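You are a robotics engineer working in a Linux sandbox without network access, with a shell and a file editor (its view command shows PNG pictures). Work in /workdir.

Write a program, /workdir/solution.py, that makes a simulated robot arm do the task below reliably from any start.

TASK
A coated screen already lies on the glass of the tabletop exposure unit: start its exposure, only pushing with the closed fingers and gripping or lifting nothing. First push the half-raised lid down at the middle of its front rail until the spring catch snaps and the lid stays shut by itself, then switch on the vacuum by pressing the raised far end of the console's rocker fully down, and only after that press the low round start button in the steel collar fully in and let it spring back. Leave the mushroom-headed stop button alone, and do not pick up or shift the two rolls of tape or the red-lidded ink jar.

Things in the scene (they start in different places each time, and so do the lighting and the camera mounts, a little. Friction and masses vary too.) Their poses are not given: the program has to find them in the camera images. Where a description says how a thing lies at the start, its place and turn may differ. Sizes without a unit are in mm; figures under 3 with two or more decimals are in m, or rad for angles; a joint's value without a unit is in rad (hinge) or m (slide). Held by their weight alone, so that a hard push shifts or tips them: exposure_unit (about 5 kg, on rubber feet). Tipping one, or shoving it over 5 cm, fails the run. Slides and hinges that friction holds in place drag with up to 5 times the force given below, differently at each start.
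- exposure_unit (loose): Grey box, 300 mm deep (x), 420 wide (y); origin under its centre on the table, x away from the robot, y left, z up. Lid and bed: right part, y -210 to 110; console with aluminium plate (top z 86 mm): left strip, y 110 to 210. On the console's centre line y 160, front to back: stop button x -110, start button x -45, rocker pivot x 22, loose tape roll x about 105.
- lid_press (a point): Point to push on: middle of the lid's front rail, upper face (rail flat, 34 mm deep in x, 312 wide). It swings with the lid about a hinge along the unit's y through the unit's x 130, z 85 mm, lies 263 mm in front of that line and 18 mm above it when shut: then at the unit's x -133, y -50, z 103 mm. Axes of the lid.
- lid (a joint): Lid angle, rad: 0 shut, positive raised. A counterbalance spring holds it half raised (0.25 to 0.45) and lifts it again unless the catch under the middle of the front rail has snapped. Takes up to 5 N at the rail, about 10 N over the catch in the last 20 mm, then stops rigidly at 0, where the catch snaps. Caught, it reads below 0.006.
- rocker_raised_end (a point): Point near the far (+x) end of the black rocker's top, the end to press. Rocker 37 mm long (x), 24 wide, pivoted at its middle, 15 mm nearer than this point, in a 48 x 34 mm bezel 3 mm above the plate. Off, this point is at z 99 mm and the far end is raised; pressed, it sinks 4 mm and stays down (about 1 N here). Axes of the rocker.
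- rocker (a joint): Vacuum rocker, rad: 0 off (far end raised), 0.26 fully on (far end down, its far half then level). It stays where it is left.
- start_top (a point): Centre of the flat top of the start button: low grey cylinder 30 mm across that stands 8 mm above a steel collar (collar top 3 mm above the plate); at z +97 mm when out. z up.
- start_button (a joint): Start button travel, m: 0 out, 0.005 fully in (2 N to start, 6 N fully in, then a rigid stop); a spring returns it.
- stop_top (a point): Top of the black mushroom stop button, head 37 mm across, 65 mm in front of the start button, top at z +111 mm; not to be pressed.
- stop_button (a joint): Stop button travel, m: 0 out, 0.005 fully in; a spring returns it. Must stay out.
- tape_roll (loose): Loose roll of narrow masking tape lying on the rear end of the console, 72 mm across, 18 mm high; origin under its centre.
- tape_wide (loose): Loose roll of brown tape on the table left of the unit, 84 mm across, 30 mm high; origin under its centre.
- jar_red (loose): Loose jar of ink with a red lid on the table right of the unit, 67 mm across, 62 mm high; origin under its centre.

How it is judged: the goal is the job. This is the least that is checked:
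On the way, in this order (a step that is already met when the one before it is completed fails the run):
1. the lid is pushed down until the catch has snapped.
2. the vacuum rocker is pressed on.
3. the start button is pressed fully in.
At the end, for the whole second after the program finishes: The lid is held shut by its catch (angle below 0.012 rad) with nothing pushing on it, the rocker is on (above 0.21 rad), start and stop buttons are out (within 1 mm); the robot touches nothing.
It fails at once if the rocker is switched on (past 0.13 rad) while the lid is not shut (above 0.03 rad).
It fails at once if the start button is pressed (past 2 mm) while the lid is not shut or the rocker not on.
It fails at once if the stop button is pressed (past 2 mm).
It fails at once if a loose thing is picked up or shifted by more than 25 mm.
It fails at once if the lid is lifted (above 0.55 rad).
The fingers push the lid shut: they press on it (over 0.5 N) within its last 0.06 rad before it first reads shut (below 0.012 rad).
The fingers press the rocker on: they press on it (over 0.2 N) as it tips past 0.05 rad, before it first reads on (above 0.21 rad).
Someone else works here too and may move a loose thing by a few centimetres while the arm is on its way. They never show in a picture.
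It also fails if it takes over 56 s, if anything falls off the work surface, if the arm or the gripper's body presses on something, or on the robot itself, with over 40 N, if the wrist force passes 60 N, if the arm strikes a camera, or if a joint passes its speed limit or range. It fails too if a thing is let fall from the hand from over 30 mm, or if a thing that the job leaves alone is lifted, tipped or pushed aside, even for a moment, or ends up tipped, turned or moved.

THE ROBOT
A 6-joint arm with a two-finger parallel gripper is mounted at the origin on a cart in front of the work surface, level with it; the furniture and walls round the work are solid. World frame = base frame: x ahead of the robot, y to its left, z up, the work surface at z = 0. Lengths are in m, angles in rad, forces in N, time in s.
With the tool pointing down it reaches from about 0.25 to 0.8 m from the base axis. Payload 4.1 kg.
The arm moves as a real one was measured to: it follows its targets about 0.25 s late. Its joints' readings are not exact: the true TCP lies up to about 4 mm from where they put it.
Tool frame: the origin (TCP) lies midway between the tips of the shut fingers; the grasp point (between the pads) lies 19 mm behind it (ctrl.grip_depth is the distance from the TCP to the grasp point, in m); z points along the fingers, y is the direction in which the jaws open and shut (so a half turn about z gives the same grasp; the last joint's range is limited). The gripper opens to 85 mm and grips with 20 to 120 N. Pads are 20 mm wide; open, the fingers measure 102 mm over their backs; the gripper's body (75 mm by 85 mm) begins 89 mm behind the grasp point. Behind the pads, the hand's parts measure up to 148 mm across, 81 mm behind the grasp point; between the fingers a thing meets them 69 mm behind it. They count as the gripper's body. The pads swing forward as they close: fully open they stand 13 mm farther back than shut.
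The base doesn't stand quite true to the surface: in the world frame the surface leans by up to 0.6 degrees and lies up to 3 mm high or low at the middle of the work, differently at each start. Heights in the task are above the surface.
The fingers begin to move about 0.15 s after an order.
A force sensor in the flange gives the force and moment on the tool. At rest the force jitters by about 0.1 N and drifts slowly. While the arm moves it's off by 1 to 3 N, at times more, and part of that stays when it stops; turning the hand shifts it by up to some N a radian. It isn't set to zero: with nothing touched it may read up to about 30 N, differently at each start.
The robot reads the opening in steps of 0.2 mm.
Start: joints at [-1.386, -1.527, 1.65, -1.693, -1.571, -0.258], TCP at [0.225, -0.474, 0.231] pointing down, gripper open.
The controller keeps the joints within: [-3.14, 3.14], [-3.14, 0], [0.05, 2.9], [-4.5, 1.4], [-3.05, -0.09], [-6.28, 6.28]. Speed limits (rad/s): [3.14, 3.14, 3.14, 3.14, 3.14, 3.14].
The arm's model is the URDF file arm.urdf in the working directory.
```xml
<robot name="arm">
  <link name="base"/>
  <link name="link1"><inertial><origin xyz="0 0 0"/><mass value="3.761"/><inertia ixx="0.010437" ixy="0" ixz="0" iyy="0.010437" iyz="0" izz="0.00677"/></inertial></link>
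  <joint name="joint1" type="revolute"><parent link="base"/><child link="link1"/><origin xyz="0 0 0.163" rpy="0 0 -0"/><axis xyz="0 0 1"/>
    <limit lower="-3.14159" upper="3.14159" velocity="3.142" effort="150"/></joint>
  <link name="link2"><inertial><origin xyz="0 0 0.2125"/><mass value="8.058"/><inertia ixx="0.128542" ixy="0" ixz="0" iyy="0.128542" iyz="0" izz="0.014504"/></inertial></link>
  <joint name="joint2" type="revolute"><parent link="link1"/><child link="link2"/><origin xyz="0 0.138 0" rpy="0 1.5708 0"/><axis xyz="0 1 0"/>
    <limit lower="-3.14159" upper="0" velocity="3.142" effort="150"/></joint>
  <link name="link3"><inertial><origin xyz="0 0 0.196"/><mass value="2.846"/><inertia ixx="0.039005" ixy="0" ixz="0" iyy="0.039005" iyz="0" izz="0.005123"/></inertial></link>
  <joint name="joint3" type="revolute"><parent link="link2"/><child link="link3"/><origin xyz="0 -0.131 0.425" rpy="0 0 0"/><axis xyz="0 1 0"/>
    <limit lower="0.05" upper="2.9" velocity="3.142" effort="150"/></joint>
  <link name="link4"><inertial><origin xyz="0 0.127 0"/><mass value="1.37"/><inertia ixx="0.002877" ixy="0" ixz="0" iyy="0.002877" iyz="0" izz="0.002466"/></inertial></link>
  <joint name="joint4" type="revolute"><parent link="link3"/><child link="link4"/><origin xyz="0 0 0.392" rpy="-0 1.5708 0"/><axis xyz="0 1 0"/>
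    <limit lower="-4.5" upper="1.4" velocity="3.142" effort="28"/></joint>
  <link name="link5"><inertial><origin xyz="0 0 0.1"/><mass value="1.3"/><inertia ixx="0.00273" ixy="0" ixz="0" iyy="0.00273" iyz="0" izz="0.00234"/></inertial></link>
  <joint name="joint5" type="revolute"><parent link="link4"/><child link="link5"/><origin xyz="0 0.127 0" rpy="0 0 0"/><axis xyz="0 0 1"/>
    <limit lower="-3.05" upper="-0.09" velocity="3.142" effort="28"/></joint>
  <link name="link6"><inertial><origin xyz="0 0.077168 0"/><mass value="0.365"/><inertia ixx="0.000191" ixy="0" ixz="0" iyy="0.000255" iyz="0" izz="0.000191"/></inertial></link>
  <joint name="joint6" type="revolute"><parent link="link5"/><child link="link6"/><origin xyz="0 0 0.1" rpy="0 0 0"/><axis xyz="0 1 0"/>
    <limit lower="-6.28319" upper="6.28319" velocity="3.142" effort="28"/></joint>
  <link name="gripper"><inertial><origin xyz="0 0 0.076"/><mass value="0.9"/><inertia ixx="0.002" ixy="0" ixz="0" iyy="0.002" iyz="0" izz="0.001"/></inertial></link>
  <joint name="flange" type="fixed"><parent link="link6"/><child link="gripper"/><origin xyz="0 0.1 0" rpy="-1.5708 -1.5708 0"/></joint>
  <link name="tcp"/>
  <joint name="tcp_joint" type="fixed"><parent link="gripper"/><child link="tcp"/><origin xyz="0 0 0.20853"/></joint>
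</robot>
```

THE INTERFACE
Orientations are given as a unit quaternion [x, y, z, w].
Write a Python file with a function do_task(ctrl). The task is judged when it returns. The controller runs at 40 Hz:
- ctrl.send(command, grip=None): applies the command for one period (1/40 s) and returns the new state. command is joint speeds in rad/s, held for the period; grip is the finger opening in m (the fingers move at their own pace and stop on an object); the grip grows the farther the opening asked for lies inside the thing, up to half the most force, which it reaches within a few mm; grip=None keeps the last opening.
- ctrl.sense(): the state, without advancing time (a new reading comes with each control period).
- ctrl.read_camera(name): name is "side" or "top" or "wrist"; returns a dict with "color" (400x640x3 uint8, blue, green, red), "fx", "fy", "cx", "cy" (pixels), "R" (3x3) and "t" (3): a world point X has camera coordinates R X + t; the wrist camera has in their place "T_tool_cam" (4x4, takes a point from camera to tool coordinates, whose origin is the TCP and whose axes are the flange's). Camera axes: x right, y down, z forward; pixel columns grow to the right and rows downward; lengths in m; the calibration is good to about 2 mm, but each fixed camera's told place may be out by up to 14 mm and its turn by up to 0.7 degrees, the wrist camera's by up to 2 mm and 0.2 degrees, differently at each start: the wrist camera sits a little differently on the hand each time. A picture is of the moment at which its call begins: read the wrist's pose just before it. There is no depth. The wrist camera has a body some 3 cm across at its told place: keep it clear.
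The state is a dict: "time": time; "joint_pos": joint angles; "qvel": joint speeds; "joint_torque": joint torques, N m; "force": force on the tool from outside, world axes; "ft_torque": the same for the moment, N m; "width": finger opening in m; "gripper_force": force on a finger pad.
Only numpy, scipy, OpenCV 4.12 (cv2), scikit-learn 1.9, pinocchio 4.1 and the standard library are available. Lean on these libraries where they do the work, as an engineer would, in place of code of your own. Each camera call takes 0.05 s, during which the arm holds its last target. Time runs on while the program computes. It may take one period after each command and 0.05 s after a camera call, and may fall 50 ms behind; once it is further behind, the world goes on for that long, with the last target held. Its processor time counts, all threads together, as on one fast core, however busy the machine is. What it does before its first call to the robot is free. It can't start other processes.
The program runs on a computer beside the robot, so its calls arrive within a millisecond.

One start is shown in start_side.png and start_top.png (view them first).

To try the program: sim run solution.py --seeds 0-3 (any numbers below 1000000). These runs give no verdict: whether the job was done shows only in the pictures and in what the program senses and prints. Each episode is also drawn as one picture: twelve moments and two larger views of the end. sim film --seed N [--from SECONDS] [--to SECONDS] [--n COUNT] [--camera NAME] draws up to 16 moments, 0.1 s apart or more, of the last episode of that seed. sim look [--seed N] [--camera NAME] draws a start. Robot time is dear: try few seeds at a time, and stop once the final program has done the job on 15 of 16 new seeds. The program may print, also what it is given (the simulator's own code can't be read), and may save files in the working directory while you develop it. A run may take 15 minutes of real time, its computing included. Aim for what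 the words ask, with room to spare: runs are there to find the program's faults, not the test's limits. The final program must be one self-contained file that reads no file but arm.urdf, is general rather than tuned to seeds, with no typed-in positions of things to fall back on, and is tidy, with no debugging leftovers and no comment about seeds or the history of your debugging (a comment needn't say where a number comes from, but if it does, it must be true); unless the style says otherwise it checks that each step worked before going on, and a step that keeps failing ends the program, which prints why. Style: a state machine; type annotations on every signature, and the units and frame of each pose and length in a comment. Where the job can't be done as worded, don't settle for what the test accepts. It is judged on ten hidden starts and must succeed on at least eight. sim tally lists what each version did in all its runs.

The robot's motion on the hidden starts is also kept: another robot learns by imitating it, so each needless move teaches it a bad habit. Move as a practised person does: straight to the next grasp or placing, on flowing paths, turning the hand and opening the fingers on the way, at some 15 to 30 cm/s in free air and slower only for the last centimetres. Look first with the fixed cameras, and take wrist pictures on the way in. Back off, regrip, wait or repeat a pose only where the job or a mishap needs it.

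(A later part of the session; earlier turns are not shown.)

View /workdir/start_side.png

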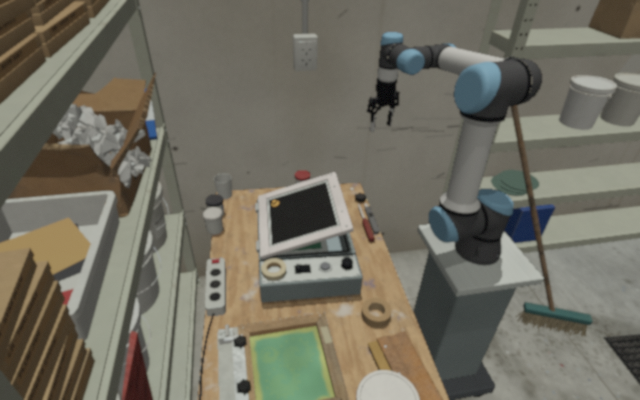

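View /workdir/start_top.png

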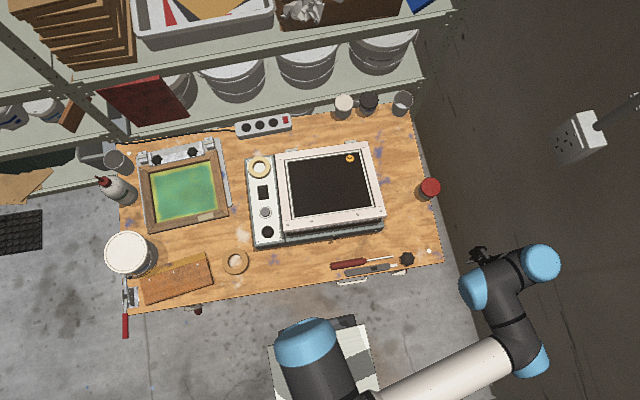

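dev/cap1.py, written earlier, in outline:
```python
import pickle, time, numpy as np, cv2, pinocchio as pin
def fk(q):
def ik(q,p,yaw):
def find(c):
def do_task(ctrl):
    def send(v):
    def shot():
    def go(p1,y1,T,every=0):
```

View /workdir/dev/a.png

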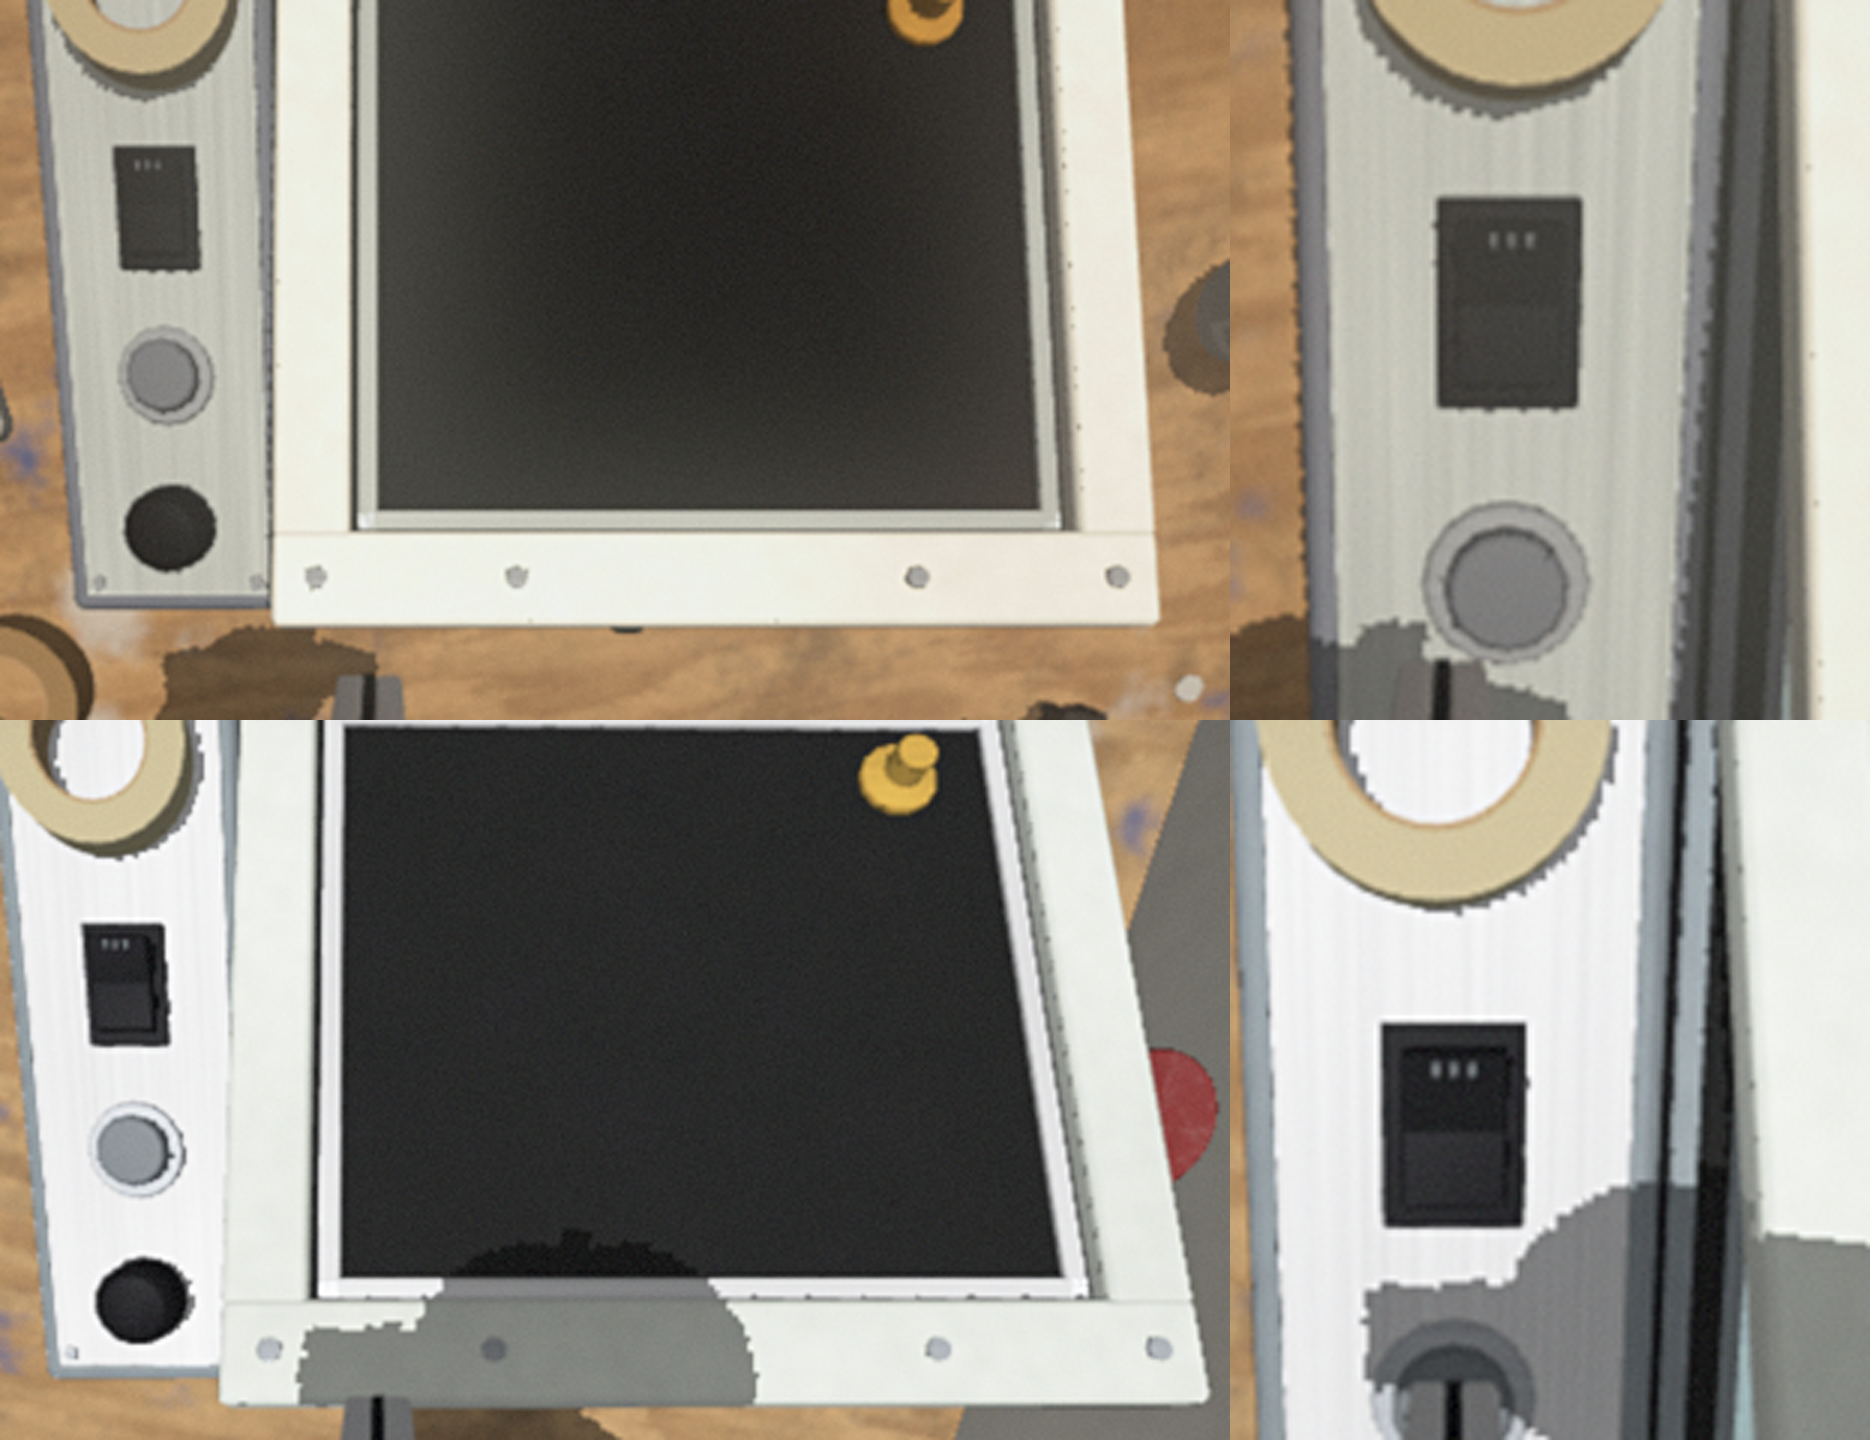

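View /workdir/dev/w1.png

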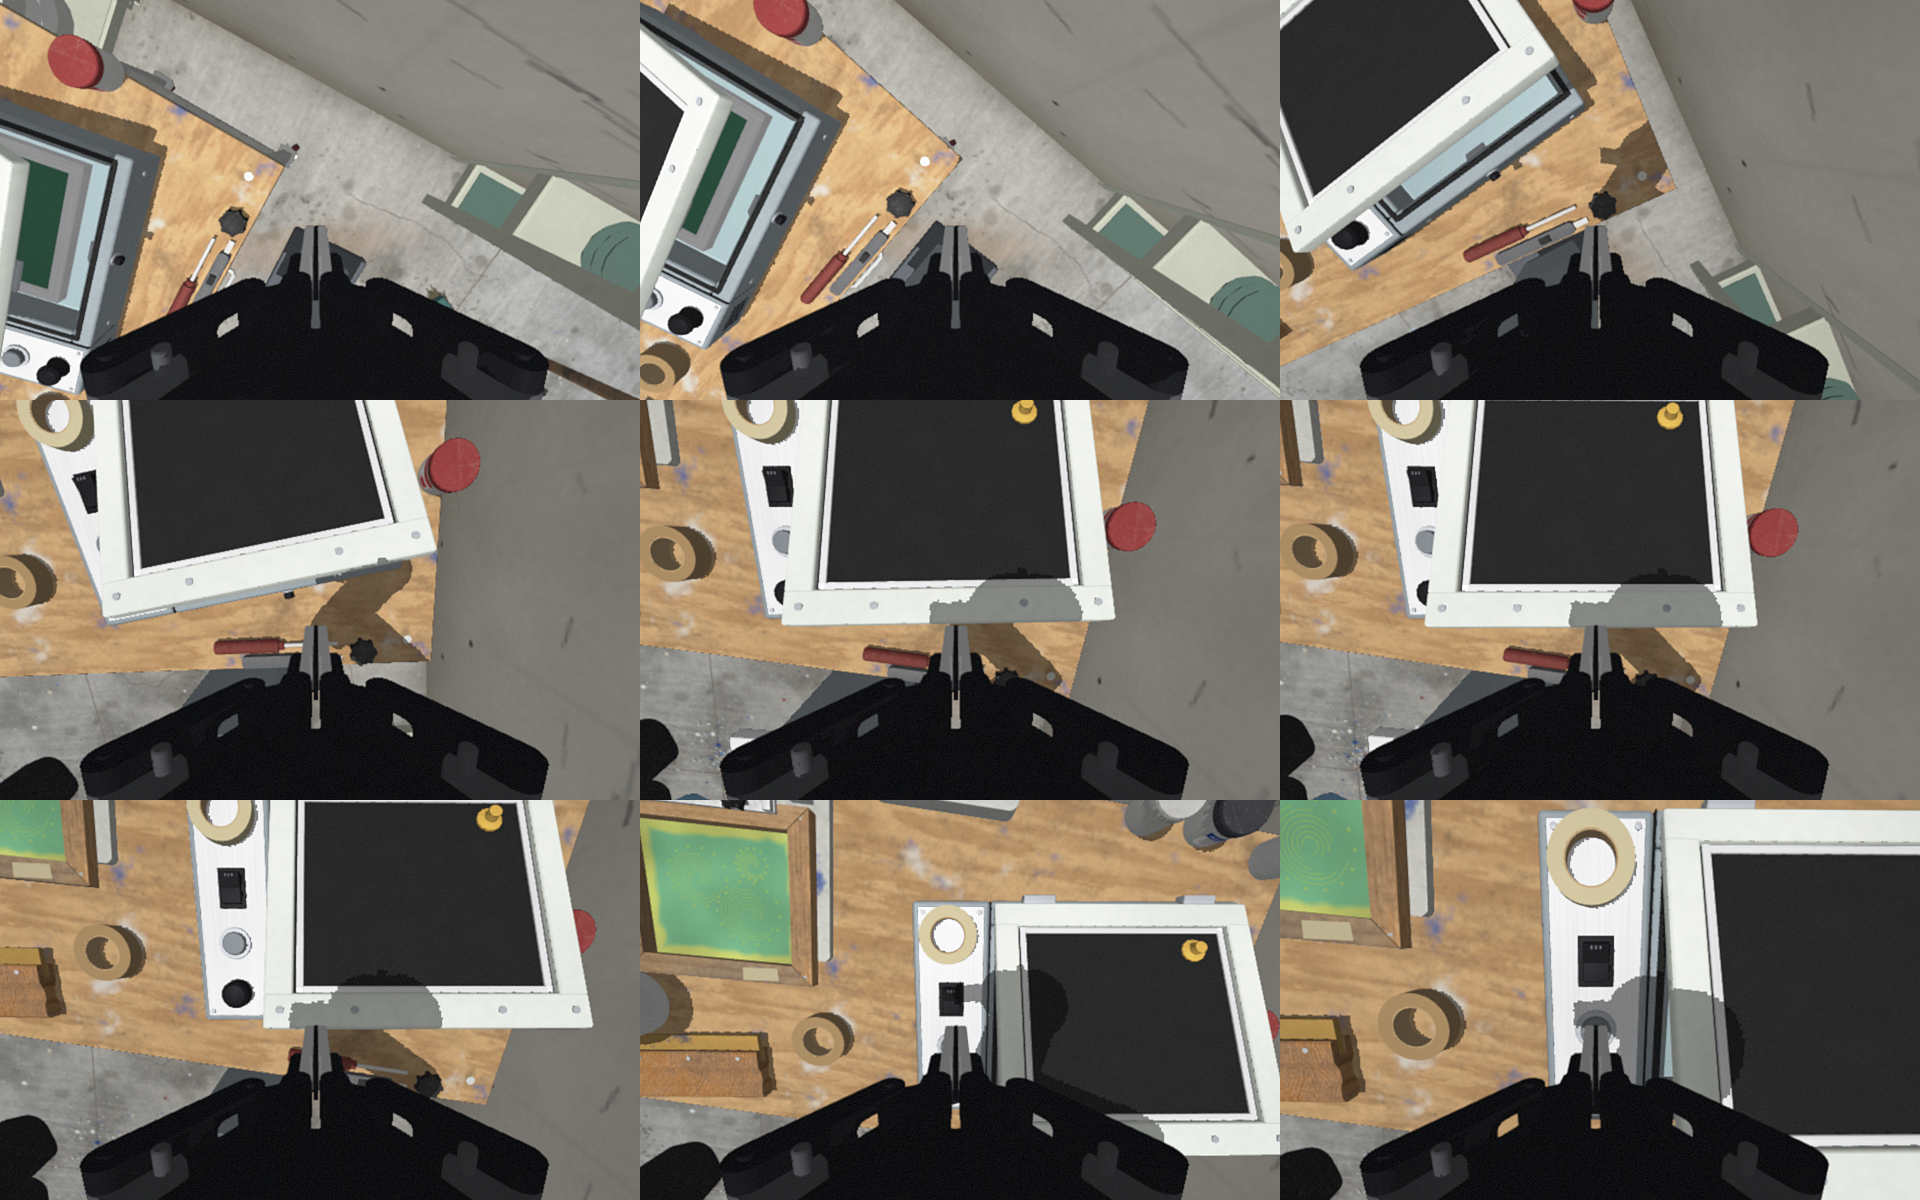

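```bash
cd /workdir; cat > dev/cal.py <<'E'
import sys; sys.path.insert(0,'dev')
from cap1 import *
import glob
from scipy.optimize import least_squares
from scipy.ndimage import map_coordinates
Ds=[pickle.load(open(f,'rb')) for f in sorted(glob.glob('data/c_*'))]
H=np.array([.13,0,.085])
def rect(x0,x1,y0,y1,z,n,sg=1):
    c=np.array([[x0,y0,z],[x1,y0,z],[x1,y1,z],[x0,y1,z]]); u=np.linspace(.1,.9,n)[:,None]
    P=np.vstack([c[i]+(c[(i+1)%4]-c[i])*u for i in range(4)]); T=np.repeat([(c[(i+1)%4]-c[i])/np.linalg.norm(c[(i+1)%4]-c[i]) for i in range(4)],n,0)
    return P,T*sg
def model(g,s):
    B,TB=rect(g[0],g[1],-.05-g[2],-.05+g[2],g[3],20)
    L,TL=rect(-.15,.13,-.206,.106,.103,14,-1); L=np.delete(L,range(14,28),0);TL=np.delete(TL,range(14,28),0)
    Z,TZ=rect(-.002,.046,.143,.177,.0885,8)
    a=np.linspace(0,2*np.pi,20,endpoint=False); C=np.c_[-.11+.0185*np.cos(a),.16+.0185*np.sin(a),0*a+g[4]]; TC=np.c_[-np.sin(a),np.cos(a),0*a]
    Rl=pin.rpy.rpyToMatrix(0,s[4],0); R=pin.rpy.rpyToMatrix(s[5],s[6],s[3])
    P=np.vstack([(B-H)@Rl.T+H,(L-H)@Rl.T+H,Z,C])@R.T+s[:3]; T=np.vstack([TB@Rl.T,TL@Rl.T,TZ,TC])@R.T
    return P,T
def proj(c,P,e):
    T=fk(c['q']).homogeneous@np.array(c['T_tool_cam'])@pin.exp6(e).homogeneous; X=(P-T[:3,3])@T[:3,:3]
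    return X[:,:2]/X[:,2:]*c['fx']+[c['cx'],c['cy']]
x=np.r_[-.107,.095,.114,.095,.105,np.concatenate([np.r_[d['o'],0,d['yaw'],th,0,0,np.zeros(6)] for d,th in zip(Ds,(.27,.42))])]
poly=np.array([(300,215),(332,215),(350,250),(390,268),(565,345),(565,400),(60,400),(60,345),(240,268),(280,250)])
mask=cv2.fillPoly(np.ones((400,640),np.uint8),[poly],0)
# which lid angle belongs to which file
for rad in (25,15,8,4,3,3):
    obs=[]
    for k,d in enumerate(Ds):
        s=x[5+13*k:18+13*k]; P,T=model(x[:5],s)
        for vi in (3,5,6,7,8):
            c=d['w'][vi]; u=proj(c,P,s[7:]); t=proj(c,P+T*.001,s[7:])-u; t/=np.linalg.norm(t,axis=1)[:,None]; n=np.c_[-t[:,1],t[:,0]]
            r=np.arange(-rad,rad+.1,.5); S=u[:,None]+n[:,None]*r[:,None]
            g=cv2.GaussianBlur(c['color'].mean(2),(0,0),.7); pr=map_coordinates(g,[S[...,1],S[...,0]],order=1,mode='nearest')
            ok=map_coordinates(mask,[S[...,1],S[...,0]],order=0).min(1)>0
            G=np.gradient(pr,axis=1); GL=np.gradient(np.log(pr+20),axis=1) if rad>3 else G
            j=np.clip(GL.argmax(1),1,len(r)-2); I=np.arange(len(j)); a,b,cc=G[I,j-1],G[I,j],G[I,j+1]
            off=r[j]+.5*np.clip(.5*(a-cc)/(a-2*b+cc-1e-9),-1,1); ok&=b>6
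            if vi<6: ok[122:]=False
            obs.append((k,c,ok,n,u+n*off[:,None],vi))
    def res(x,sp=False):
        o=[]
        for k,c,ok,n,m,vi in obs:
            s=x[5+13*k:18+13*k]; o.append(((proj(c,model(x[:5],s)[0],s[7:])-m)*n).sum(1)*ok)
        if sp: return o
        for k in range(2): s=x[5+13*k:18+13*k]; o.append(np.r_[s[2]/.004,s[5:7]/.006,s[7:10]/.001,s[10:]/.002]*.5)
        return np.concatenate(o)
    x=least_squares(res,x,loss='cauchy',f_scale=max(rad/6,.5),x_scale=.001,max_nfev=30).x
np.set_printoptions(precision=4,suppress=True,linewidth=200); print(x[:5]); print(x[5:].reshape(2,-1)); print([(d['o'],d['yaw']) for d in Ds])
ims=[]
for (k,c,ok,n,m,vi),r in zip(obs,res(x,True)):
    b=[0,20,40,60,80,94,108,122,130,138,146,154,174]
    print(k,vi,np.round([np.median(r[i:j][ok[i:j]]) if ok[i:j].any() else np.nan for i,j in zip(b,b[1:])],2))
    im=c['color'].copy(); s=x[5+13*k:18+13*k]
    for p,o in zip(proj(c,model(x[:5],s)[0],s[7:]),ok): cv2.circle(im,tuple(np.round(p).astype(int)),1,(0,255,0) if o else (0,0,255),-1)
    if vi>=5 and vi!=7: ims.append(im)
cv2.imwrite('dev/a.png',np.vstack([np.hstack(ims[:3]),np.hstack(ims[3:])]))
E
python dev/cal.py
```

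View /workdir/dev/a.png

```text
[-0.1087  0.1016  0.1186  0.0994  0.1013]
[[ 0.6331 -0.0829 -0.0015 -0.2254  0.2852  0.0045  0.0037  0.0022 -0.0023 -0.0002  0.0043  0.0044 -0.0131]
 [ 0.5948 -0.1652  0.0014  0.116   0.4183  0.0089 -0.0062 -0.0027 -0.002  -0.      0.0016  0.0095 -0.014 ]]
[(array([ 0.6127, -0.0679]), np.float64(-0.23991083182342657)), (array([ 0.5963, -0.1717]), np.float64(0.10371165154549572))]
0 3 [-0.08   nan -0.03  0.04 -0.26 -0.03  0.02   nan   nan   nan   nan   nan]
0 5 [-0.03   nan -0.3   0.03 -0.29 -0.48 -0.3    nan   nan   nan   nan   nan]
0 6 [-0.04   nan -0.22 -0.03 -0.26 -0.39 -0.32  0.21  0.09 -0.02  0.05 -0.24]
0 7 [-0.06 -0.16 -0.09 -0.26  0.04 -0.17 -0.06  0.27  0.31  0.37  0.01   nan]
0 8 [  nan  0.08 -0.07 -0.18   nan -0.72 -0.41 -0.24  0.14  0.84 -0.07   nan]
1 3 [ 0.27   nan  0.12  0.2  -0.35 -0.04  0.14   nan   nan   nan   nan   nan]
1 5 [ 0.15   nan -0.09  0.4  -0.02  0.07  0.38   nan   nan   nan   nan   nan]
1 6 [ 0.24 -0.47 -0.15  0.06  0.47 -0.14  0.17  0.18 -0.08  0.07  0.18 -0.23]
1 7 [ 0.29  0.09  0.16 -0.17  0.52  1.31 -0.22  0.05  0.29  0.27   nan   nan]
1 8 [  nan  0.02  0.11 -0.26   nan -0.31   nan -0.05  0.39  0.47  0.25   nan]
```

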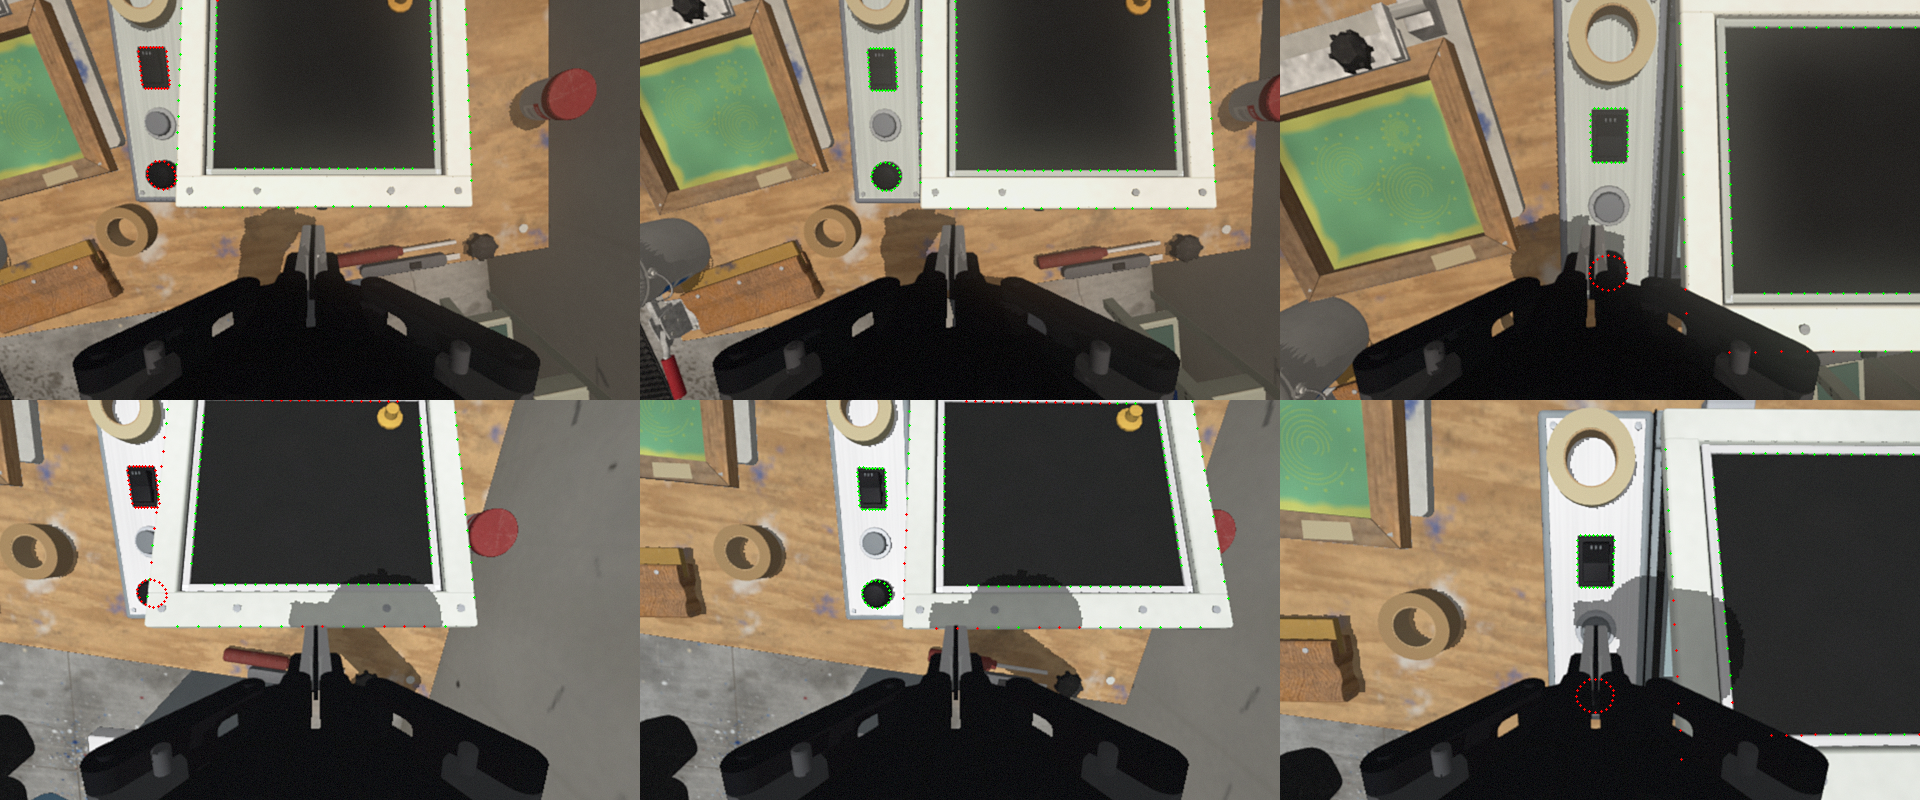

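```bash
cd /workdir; cat > solution.py <<'E'
"""Start an exposure: push the lid shut, switch the vacuum on, press the start button.

The top camera finds the exposure unit. Wrist pictures taken on the move refine its pose by
fitting the outlines of its black parts, and every push ends on the force of a rigid stop.

Lengths are in m, angles in rad, forces in N and times in s; image coordinates are in pixels.
World frame: the robot's base, x ahead, y left, z up.
Unit frame: under the unit's centre on the table, x away from the robot, y left, z up.
"""
from __future__ import annotations

from collections import Counter, deque
from dataclasses import dataclass, replace
from enum import Enum, auto
from itertools import permutations
from typing import Any, Callable

import cv2
import numpy as np
import pinocchio as pin
from scipy.interpolate import BPoly
from scipy.ndimage import map_coordinates
from scipy.optimize import least_squares

Array = np.ndarray

PERIOD = 1 / 40  # s
UP = np.array([0.0, 0.0, 1.0])  # world frame

# Geometry of the unit: m, unit frame, lid shut.
HINGE = np.array([0.130, 0.0, 0.085])
RAIL_MIDDLE = np.array([-0.133, -0.050, 0.103])
ROCKER_ON = np.array([0.039, 0.160, 0.095])  # far end when down; keeps the pads off the pivot
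START_IN = np.array([-0.045, 0.160, 0.092])  # top of the start button when fully in
BEZEL_CENTRE, BEZEL_SIZE = np.array([0.022, 0.160, 0.0885]), (0.048, 0.034)
STOP_CENTRE, STOP_RADIUS = np.array([-0.110, 0.160, 0.102]), 0.0185  # rim of the mushroom head
# The black blanket inside the lid's frame, as measured in wrist pictures.
BLANKET_CENTRE, BLANKET_SIZE = np.array([-0.0035, -0.050, 0.0994]), (0.2103, 0.2372)
ROCKER_TRAVEL, START_TRAVEL = 0.004, 0.005  # m
LID_HALF_RAISED = 0.35  # rad, middle of the range in which the spring holds the lid
LID_AJAR = 0.04  # rad, a lid seen above this is not caught

# The shut hand in the wrist picture, with a margin: pixels (column, row).
HAND_OUTLINE = np.array([(296, 215), (336, 215), (354, 248), (392, 266), (570, 342), (570, 400),
                         (58, 400), (58, 342), (238, 266), (276, 248)])
PAD_HALF_WIDTH = 0.010  # m, along the tool's x

TRAVEL_SPEED, LID_SPEED, ARRIVAL_SPEED, PRESS_SPEED = 0.28, 0.12, 0.04, 0.008  # m/s
ACCELERATION, BRAKING = 0.7, 0.35  # m/s^2
LOOK_INTERVAL = 0.3  # s between wrist pictures
LID_STOP_FORCE, BUTTON_STOP_FORCE = 18.0, 12.0  # N, well above what the catch or a spring takes
HEIGHT_TOLERANCE = 0.006  # m, between where a rigid stop is expected and where it is felt
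MAX_FAILURES = 3  # of any one step


class StepFailed(Exception):
    """A step did not work; `resume` is the state from which to try again."""

    def __init__(self, reason: str, resume: State) -> None:
        super().__init__(reason)
        self.resume = resume


class State(Enum):
    LOCATE = auto()
    SHUT_LID = auto()
    SWITCH_VACUUM = auto()
    PRESS_START = auto()
    WITHDRAW = auto()
    DONE = auto()


# ---------------------------------------------------------------- the unit and its outlines

@dataclass(frozen=True)
class Unit:
    """Pose of the exposure unit: origin (m) and yaw (rad) in the world frame, lid angle (rad)."""

    x: float
    y: float
    z: float
    yaw: float
    lid: float

    def vector(self) -> Array:
        return np.array([self.x, self.y, self.z, self.yaw, self.lid])

    def to_world(self, points: Array) -> Array:
        """Points of the body, m: unit frame to world frame."""
        return points @ pin.rpy.rpyToMatrix(0.0, 0.0, self.yaw).T + (self.x, self.y, self.z)

    def swing(self, points: Array) -> Array:
        """Points of the lid, m, unit frame: from the shut lid to the lid at its angle."""
        return (points - HINGE) @ pin.rpy.rpyToMatrix(0.0, self.lid, 0.0).T + HINGE

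    def rail_contact(self) -> Array:
        """TCP (m, world frame) at which the upright fingers rest on the middle of the front rail.

        On a sloping rail it is the pads' near edge that touches, so the TCP lies further back.
        """
        setback = 0.6 * PAD_HALF_WIDTH * np.clip(self.lid / LID_HALF_RAISED, 0.0, 1.0)
        rise = (PAD_HALF_WIDTH - setback) * np.tan(self.lid)
        return self.to_world(self.swing(RAIL_MIDDLE) + (setback, 0.0, rise))


def rectangle(centre: Array, size: tuple[float, float], per_side: int) -> Array:
    """Samples on a level rectangle, anticlockwise: (n, 2, 3) pairs of a point and one just ahead."""
    corners = centre + np.array([(-1, -1, 0), (1, -1, 0), (1, 1, 0), (-1, 1, 0)]) * (*size, 0) / 2
    sides = np.roll(corners, -1, axis=0) - corners
    along = np.linspace(0.1, 0.9, per_side)[:, None] + (0.0, 0.01)
    return np.concatenate([c + along[..., None] * s for c, s in zip(corners, sides)])


def circle(centre: Array, radius: float, count: int) -> Array:
    """Samples on a level circle, in the same form as `rectangle`."""
    angle = np.linspace(0, 2 * np.pi, count, endpoint=False)[:, None] + (0.0, 0.01)
    return centre + radius * np.stack([np.cos(angle), np.sin(angle), np.zeros_like(angle)], axis=-1)


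# Outlines of the black parts: m, unit frame, lid shut.
BLANKET_OUTLINE = rectangle(BLANKET_CENTRE, BLANKET_SIZE, 20)
CONSOLE_OUTLINE = np.concatenate([rectangle(BEZEL_CENTRE, BEZEL_SIZE, 8),
                                  circle(STOP_CENTRE, STOP_RADIUS, 16)])


def outline(unit: Unit, with_console: bool) -> Array:
    """Outline samples of the blanket, followed by the console's if asked: m, world frame."""
    blanket = unit.swing(BLANKET_OUTLINE)
    return unit.to_world(np.concatenate([blanket, CONSOLE_OUTLINE]) if with_console else blanket)


# ---------------------------------------------------------------- vision

@dataclass(frozen=True)
class View:
    """A picture with its camera."""

    grey: Array  # brightest colour channel, float
    usable: Array  # 1 where the hand doesn't hide the scene
    projection: Array  # 3x4, world frame (m) to pixels

    @staticmethod
    def of(shot: dict[str, Any], world_to_camera: Array, hidden: Array | None = None) -> View:
        """`world_to_camera` is 3x4 (m); `hidden` is a polygon in pixels."""
        intrinsics = np.array([[shot["fx"], 0, shot["cx"]], [0, shot["fy"], shot["cy"]], [0, 0, 1]])
        grey = np.maximum.reduce(cv2.split(shot["color"])).astype(np.float32)
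        usable = np.ones(grey.shape, np.uint8)
        if hidden is not None:
            cv2.fillPoly(usable, [hidden], 0)
        return View(cv2.GaussianBlur(grey, (0, 0), 0.7), usable, intrinsics @ world_to_camera)

    def project(self, points: Array) -> Array:
        """World frame (m) to pixels."""
        image = points @ self.projection[:, :3].T + self.projection[:, 3]
        return image[..., :2] / image[..., 2:]


def find_edges(view: View, samples: Array, reach: float) -> tuple[Array, Array, Array, Array]:
    """Look across each outline sample (m, world frame), `reach` pixels either way, for the first
    strong step from black to bright on the way out.

    Returns the edges' pixels, their outward normals, which were found and which were in sight.
    """
    pixels = view.project(samples)
    tangent = pixels[:, 1] - pixels[:, 0]
    normal = tangent[:, ::-1] * (-1, 1) / np.linalg.norm(tangent, axis=1, keepdims=True)
    offsets = np.arange(-reach, reach + 0.5)
    rays = (pixels[:, :1] + offsets[:, None] * normal[:, None]).transpose(2, 0, 1)[::-1]
    profile = map_coordinates(view.grey, rays, order=1, mode="nearest")
    usable = map_coordinates(view.usable, rays, order=0) > 0

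    # Steps are chosen on a log scale, where shadows hardly change them, and placed on a linear one.
    contrast = np.gradient(np.log(profile + 20), axis=1) * usable
    strong = contrast >= np.maximum(0.6 * contrast.max(axis=1, keepdims=True), 0.15)
    rows = np.arange(len(samples))[:, None]
    window = np.clip(strong.argmax(axis=1)[:, None] + np.arange(-1, 5), 0, len(offsets) - 1)
    weight = np.maximum(np.gradient(profile, axis=1)[rows, window], 1e-3) ** 2
    offset = (weight * offsets[window]).sum(axis=1) / weight.sum(axis=1)
    found = strong.any(axis=1) & usable[rows, window].all(axis=1)
    return pixels[:, 0] + offset[:, None] * normal, normal, found, usable[:, len(offsets) // 2]


def fit_unit(view: View, guess: Unit, reaches: tuple[float, ...], with_console: bool) -> Unit | None:
    """Fit the unit's outlines to a picture, narrowing the search over `reaches` (pixels).

    Returns None if too little of the outline is seen where the fit puts it.
    """
    spread = np.array([0.03, 0.03, 0.003, 0.1, 0.1])  # m and rad: how far `guess` may be out
    unit = guess
    for reach in reaches:
        console = with_console and reach <= 10  # its parts are too small for a wide search
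        edges, normals, found, in_sight = find_edges(view, outline(unit, console), reach)

        def misfit(pose: Array) -> Array:
            pixels = view.project(outline(Unit(*pose), console)[found, 0])
            return ((pixels - edges[found]) * normals[found]).sum(axis=1)

        def residuals(pose: Array) -> Array:
            return np.append(misfit(pose), (pose - guess.vector()) / spread)

        unit = Unit(*least_squares(residuals, unit.vector(), loss="soft_l1", f_scale=reach / 8,
                                   x_scale=spread, ftol=1e-3, max_nfev=12).x)
    matched = normals[found][np.abs(misfit(unit.vector())) < 1.5]
    both_ways = np.linalg.eigvalsh(matched.T @ matched)[0] >= 6
    return unit if both_ways and len(matched) >= max(25, 0.6 * in_sight.sum()) else None


def find_unit(view: View) -> Unit | None:
    """Find the unit anywhere in reach: stop button and rocker are two black blobs by the blanket."""
    cell = 0.002  # m per pixel of a plan of the work surface, taken at the console's height
    plan_to_world = np.array([[cell, 0, 0.2], [0, cell, -0.7], [0, 0, STOP_CENTRE[2]], [0, 0, 1]])
    plan = cv2.warpPerspective(view.grey, view.projection @ plan_to_world, (400, 700),
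                               flags=cv2.WARP_INVERSE_MAP | cv2.INTER_LINEAR, borderValue=255)
    baseline = BEZEL_CENTRE[0] - STOP_CENTRE[0]  # m
    for black in (80, 60, 100, 45, 120):
        mask = cv2.morphologyEx(np.uint8(plan < black), cv2.MORPH_OPEN, np.ones((5, 5), np.uint8))
        _, _, stats, centroids = cv2.connectedComponentsWithStats(mask)
        areas = stats[1:, cv2.CC_STAT_AREA] * cell ** 2  # m^2
        centres = centroids[1:] * cell + plan_to_world[:2, 3]  # m, world frame
        blankets = centres[(areas > 0.025) & (areas < 0.08)]
        for stop, rocker in permutations(centres[(areas > 0.0005) & (areas < 0.003)], 2):
            if abs(np.linalg.norm(rocker - stop) - baseline) > 0.015:
                continue
            turned = Unit(0.0, 0.0, 0.0, np.arctan2(*(rocker - stop)[::-1]), LID_HALF_RAISED)
            x, y = stop - turned.to_world(STOP_CENTRE)[:2]
            guess = replace(turned, x=x, y=y)
            expected = guess.to_world(guess.swing(BLANKET_CENTRE))[:2]
            if np.any(np.linalg.norm(blankets - expected, axis=1) < 0.06):
                unit = fit_unit(view, guess, (10, 5, 4), with_console=True)
                if unit is not None:
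                    return unit
    return None


# ---------------------------------------------------------------- the arm

class Arm:
    """Steers the TCP with the fingers shut and pointing down."""

    def __init__(self, ctrl: Any, model: pin.Model) -> None:
        self.ctrl = ctrl
        self.model, self.data, self.frame = model, model.createData(), model.getFrameId("tcp")
        self.state = ctrl.sense()
        self.joint_target = np.array(self.state["joint_pos"])  # rad
        pose = self.tool_pose(self.joint_target)
        self.target = pose.translation.copy()  # m, world frame
        self.yaw = float(np.arctan2(pose.rotation[1, 0], pose.rotation[0, 0]))  # rad, of the tool's x
        self.forces: deque[Array] = deque([self.state["force"]], maxlen=4)  # N, world frame

    def tool_pose(self, joints: Array) -> pin.SE3:
        """Tool frame in the world frame (m) at `joints` (rad)."""
        pin.framesForwardKinematics(self.model, self.data, joints)
        return self.data.oMf[self.frame].copy()

    def position(self) -> Array:
        """Measured TCP: m, world frame."""
        return self.tool_pose(self.state["joint_pos"]).translation

    def steady_force(self) -> Array:
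        """Mean of the last few force readings: N, world frame."""
        return np.mean(self.forces, axis=0)

    def step(self, target: Array, yaw: float) -> None:
        """Move the target to `target` (m) and `yaw` (rad), world frame, in one period."""
        rotation = pin.rpy.rpyToMatrix(np.pi, 0.0, yaw)
        joints = self.joint_target.copy()
        for _ in range(3):
            pose = self.tool_pose(joints)
            error = np.append(target - pose.translation, pin.log3(rotation @ pose.rotation.T))
            jacobian = pin.computeFrameJacobian(self.model, self.data, joints, self.frame,
                                                pin.LOCAL_WORLD_ALIGNED)
            joints += np.linalg.solve(jacobian, error)
        speeds = (joints - self.joint_target) / PERIOD
        speeds /= max(1.0, np.max(np.abs(speeds) / (0.6 * self.model.velocityLimit)))
        self.state = self.ctrl.send(speeds, 0.0)
        self.joint_target += speeds * PERIOD
        self.target, self.yaw = target, yaw
        self.forces.append(self.state["force"])

    def top_view(self) -> View:
        shot = self.ctrl.read_camera("top")
        return View.of(shot, np.column_stack([shot["R"], shot["t"]]))

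    def wrist_view(self) -> View:
        tool = self.tool_pose(self.ctrl.sense()["joint_pos"]).homogeneous
        shot = self.ctrl.read_camera("wrist")
        return View.of(shot, np.linalg.inv(tool @ shot["T_tool_cam"])[:3], HAND_OUTLINE)


def next_speed(speed: float, remaining: float, top: float, final: float) -> float:
    """Speed (m/s) for the next period: up to `top`, and down to `final` within `remaining` (m)."""
    braked = np.sqrt(final ** 2 + 2 * BRAKING * max(remaining, 0.0))
    return min(top, speed + ACCELERATION * PERIOD, braked)


def bezier(*points: Array) -> BPoly:
    """Curve over [0, 1] with these control points (m, world frame)."""
    return BPoly(np.array(points)[:, None], [0.0, 1.0])


# ---------------------------------------------------------------- the job

class Job:
    """The state machine: each state's method does one step and returns the next state."""

    def __init__(self, arm: Arm) -> None:
        self.arm = arm
        self.unit: Unit | None = None

    def run(self) -> None:
        steps = {State.LOCATE: self.locate, State.SHUT_LID: self.shut_lid,
                 State.SWITCH_VACUUM: self.switch_vacuum, State.PRESS_START: self.press_start,
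                 State.WITHDRAW: self.withdraw}
        state, failures = State.LOCATE, Counter()
        while state is not State.DONE:
            try:
                state = steps[state]()
            except StepFailed as failure:
                print(f"{state.name}: {failure}")
                state = failure.resume
                failures[state] += 1
                if failures[state] >= MAX_FAILURES:
                    print(f"Giving up: {state.name} failed {MAX_FAILURES} times.")
                    if self.unit is not None:
                        self.withdraw()
                    return
        print("Lid caught, vacuum on, exposure started.")

    def locate(self) -> State:
        self.unit = find_unit(self.arm.top_view())
        if self.unit is None:
            raise StepFailed("the top camera doesn't show the exposure unit", State.LOCATE)
        return State.SHUT_LID

    def shut_lid(self) -> State:
        self.reach(Unit.rail_contact, gap=0.020, arch=0.075, look=self.look_at_open_lid, blind=0.25)
        rails = np.array([replace(self.unit, lid=angle).rail_contact()
                          for angle in np.linspace(0.0, self.unit.lid, 20)])
        self.press(rails, LID_SPEED, LID_STOP_FORCE, State.SHUT_LID)
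        self.unit = replace(self.unit, lid=0.0)
        return State.SWITCH_VACUUM

    def switch_vacuum(self) -> State:
        self.reach(lambda unit: unit.to_world(ROCKER_ON), gap=ROCKER_TRAVEL + 0.008, arch=0.05,
                   look=self.look_at_shut_lid, blind=0.0)
        self.press(self.unit.to_world(ROCKER_ON)[None], ARRIVAL_SPEED, BUTTON_STOP_FORCE,
                   State.SWITCH_VACUUM)
        return State.PRESS_START

    def press_start(self) -> State:
        self.reach(lambda unit: unit.to_world(START_IN), gap=START_TRAVEL + 0.008, arch=0.028,
                   look=self.look_at_shut_lid, blind=0.0)
        self.press(self.unit.to_world(START_IN)[None], ARRIVAL_SPEED, BUTTON_STOP_FORCE,
                   State.PRESS_START)
        return State.WITHDRAW

    def withdraw(self) -> State:
        arm, speed = self.arm, 0.0
        height = arm.target[2] + 0.06
        while arm.target[2] < height:
            speed = next_speed(speed, height - arm.target[2], TRAVEL_SPEED, PRESS_SPEED)
            arm.step(arm.target + speed * PERIOD * UP, arm.yaw)
        while np.linalg.norm(arm.position() - arm.target) > 0.002:
            arm.step(arm.target, arm.yaw)
        return State.DONE

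    def look_at_open_lid(self) -> bool:
        unit = fit_unit(self.arm.wrist_view(), self.unit, (60, 20, 6, 4), with_console=False)
        self.unit = unit or self.unit
        return unit is not None

    def look_at_shut_lid(self) -> bool:
        unit = fit_unit(self.arm.wrist_view(), self.unit, (60, 20, 6, 4), with_console=True)
        self.unit = unit or self.unit
        if self.unit.lid > LID_AJAR:
            raise StepFailed("the lid has come up again", State.SHUT_LID)
        return unit is not None

    def reach(self, spot: Callable[[Unit], Array], gap: float, arch: float,
              look: Callable[[], bool], blind: float) -> None:
        arm = self.arm
        start, start_yaw = arm.target, arm.yaw
        aim = np.append(spot(self.unit) + gap * UP, self.unit.yaw)
        progress, speed, next_look = 0.0, 0.0, arm.state["time"] + LOOK_INTERVAL
        while progress < 1.0:
            pending = np.append(spot(self.unit) + gap * UP, self.unit.yaw) - aim
            aim += pending * 0.2
            goal = aim[:3]
            top = max(start[2], goal[2] - gap) + arch
            path = bezier(start, np.append(start[:2], top), np.append(goal[:2], top), goal)
            ahead = np.linspace(progress, 1.0, 40)
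            lengths = np.append(0.0, np.linalg.norm(np.diff(path(ahead), axis=0), axis=1).cumsum())
            speed = next_speed(speed, lengths[-1] - 2 * np.linalg.norm(pending[:3]), TRAVEL_SPEED, ARRIVAL_SPEED)
            progress = np.interp(speed * PERIOD, lengths, ahead)
            turn = progress ** 2 * (3 - 2 * progress)
            arm.step(path(progress), start_yaw + turn * (aim[3] - start_yaw))
            if arm.state["time"] >= next_look and np.linalg.norm(arm.position() - start) > blind:
                look()
                next_look = arm.state["time"] + LOOK_INTERVAL

    def press(self, track: Array, top_speed: float, stop_force: float, resume: State) -> None:
        arm, speed = self.arm, ARRIVAL_SPEED
        bottom, free = track[0, 2], arm.steady_force()
        while arm.state["force"][2] - free[2] < stop_force:
            if arm.target[2] < bottom - 0.012:
                raise StepFailed("no rigid stop was felt", resume)
            speed = next_speed(speed, arm.target[2] - bottom - 0.004, top_speed, PRESS_SPEED)
            z = arm.target[2] - speed * PERIOD
            on_track = np.array([np.interp(z, track[:, 2], track[:, axis]) for axis in (0, 1)])
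            xy = arm.target[:2] + 0.5 * (on_track - arm.target[:2])
            arm.step(np.append(xy, z), arm.yaw)
        error = arm.position()[2] - bottom
        arm.step(np.append(arm.target[:2], arm.position()[2]), arm.yaw)
        if abs(error) > HEIGHT_TOLERANCE:
            raise StepFailed(f"stopped {1000 * error:+.0f} mm from the expected height", resume)


def do_task(ctrl: Any) -> None:
    Job(Arm(ctrl, pin.buildModelFromUrdf("arm.urdf"))).run()
E
cat > dev/wrap.py <<'E'

# ---- development wrapper
import pickle as _pk, time as _tm
_do=do_task; _fit=fit_unit; _LOG={'s':[],'c':[],'f':[],'p':[]}
class _P:
    def __init__(s,c): s.c=c
    def sense(s): return s.c.sense()
    def send(s,v,g=None):
        r=s.c.send(v,g); _LOG['s'].append((np.array(v),r)); return r
    def read_camera(s,n):
        st=s.c.sense(); r=s.c.read_camera(n); _LOG['c'].append((n,st,r)); return r
def fit_unit(view,guess,*a,**k):
    t=_tm.process_time(); u=_fit(view,guess,*a,**k); dt=_tm.process_time()-t
    _LOG['f'].append((len(_LOG['c'])-1,guess.vector(),None if u is None else u.vector()))
    print('  t=%.2f'%_LOG['c'][-1][1]['time'],None if u is None else np.round(u.vector()*1000,1),'%.0fms'%(dt*1000)); return u
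_press=Job.press
def _pr(self,track,*a,**k):
    i=len(_LOG['s']); f=self.arm.steady_force()
    try: return _press(self,track,*a,**k)
    finally:
        _LOG['p'].append((i,len(_LOG['s']),track,f)); print('  press end t=%.2f'%self.arm.state['time'],np.round((self.arm.position()-track[0])*1000,1))
Job.press=_pr
def do_task(ctrl):
    np.set_printoptions(suppress=True)
    try: _do(_P(ctrl))
    finally:
        n='data/r_%d.pkl'%int(_tm.time()*1000); _pk.dump(_LOG,open(n,'wb')); print(n)
E
cat > dev/off.py <<'E'
import sys; sys.path.insert(0,'.')
from solution import *
import glob,pickle,time
np.set_printoptions(suppress=True,precision=1)
M=pin.buildModelFromUrdf('arm.urdf');D=M.createData()
def fk(q): pin.framesForwardKinematics(M,D,q); return D.oMf[M.getFrameId('tcp')].copy()
def wv(c,q): return View.of(c,np.linalg.inv(fk(q).homogeneous@c['T_tool_cam'])[:3],HAND_OUTLINE)
def tv(c): return View.of(c,np.c_[c['R'],c['t']])
if __name__=='__main__':
  for f in sorted(glob.glob('data/[sc]_*')):
    d=pickle.load(open(f,'rb')); t=time.time(); u=find_unit(tv(d['top'])); print(f,u and u.vector()*1000,time.time()-t)
    for c in d.get('w',[]):
      for sh in ((0,0),(.04,0),(-.04,0),(0,.04),(-.03,-.03)):
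        t=time.time(); v=fit_unit(wv(c,c['q']),replace(u,x=u.x+sh[0],y=u.y+sh[1]),(60,20,6,4),False); print('  ',v and v.vector()*1000,'%.0f'%(1000*(time.time()-t)),end='')
      print()
E
python dev/off.py
```

```text
Traceback (most recent call last):
  File "/workdir/dev/off.py", line 11, in <module>
    d=pickle.load(open(f,'rb')); t=time.time(); u=find_unit(tv(d['top'])); print(f,u and u.vector()*1000,time.time()-t)
                                                  ~~~~~~~~~^^^^^^^^^^^^^^
  File "/workdir/solution.py", line 219, in find_unit
    centres = centroids[1:] * cell + plan_to_world[:2, 3]  # m, world frame
                                     ~~~~~~~~~~~~~^^^^^^^
IndexError: index 3 is out of bounds for axis 1 with size 3
```

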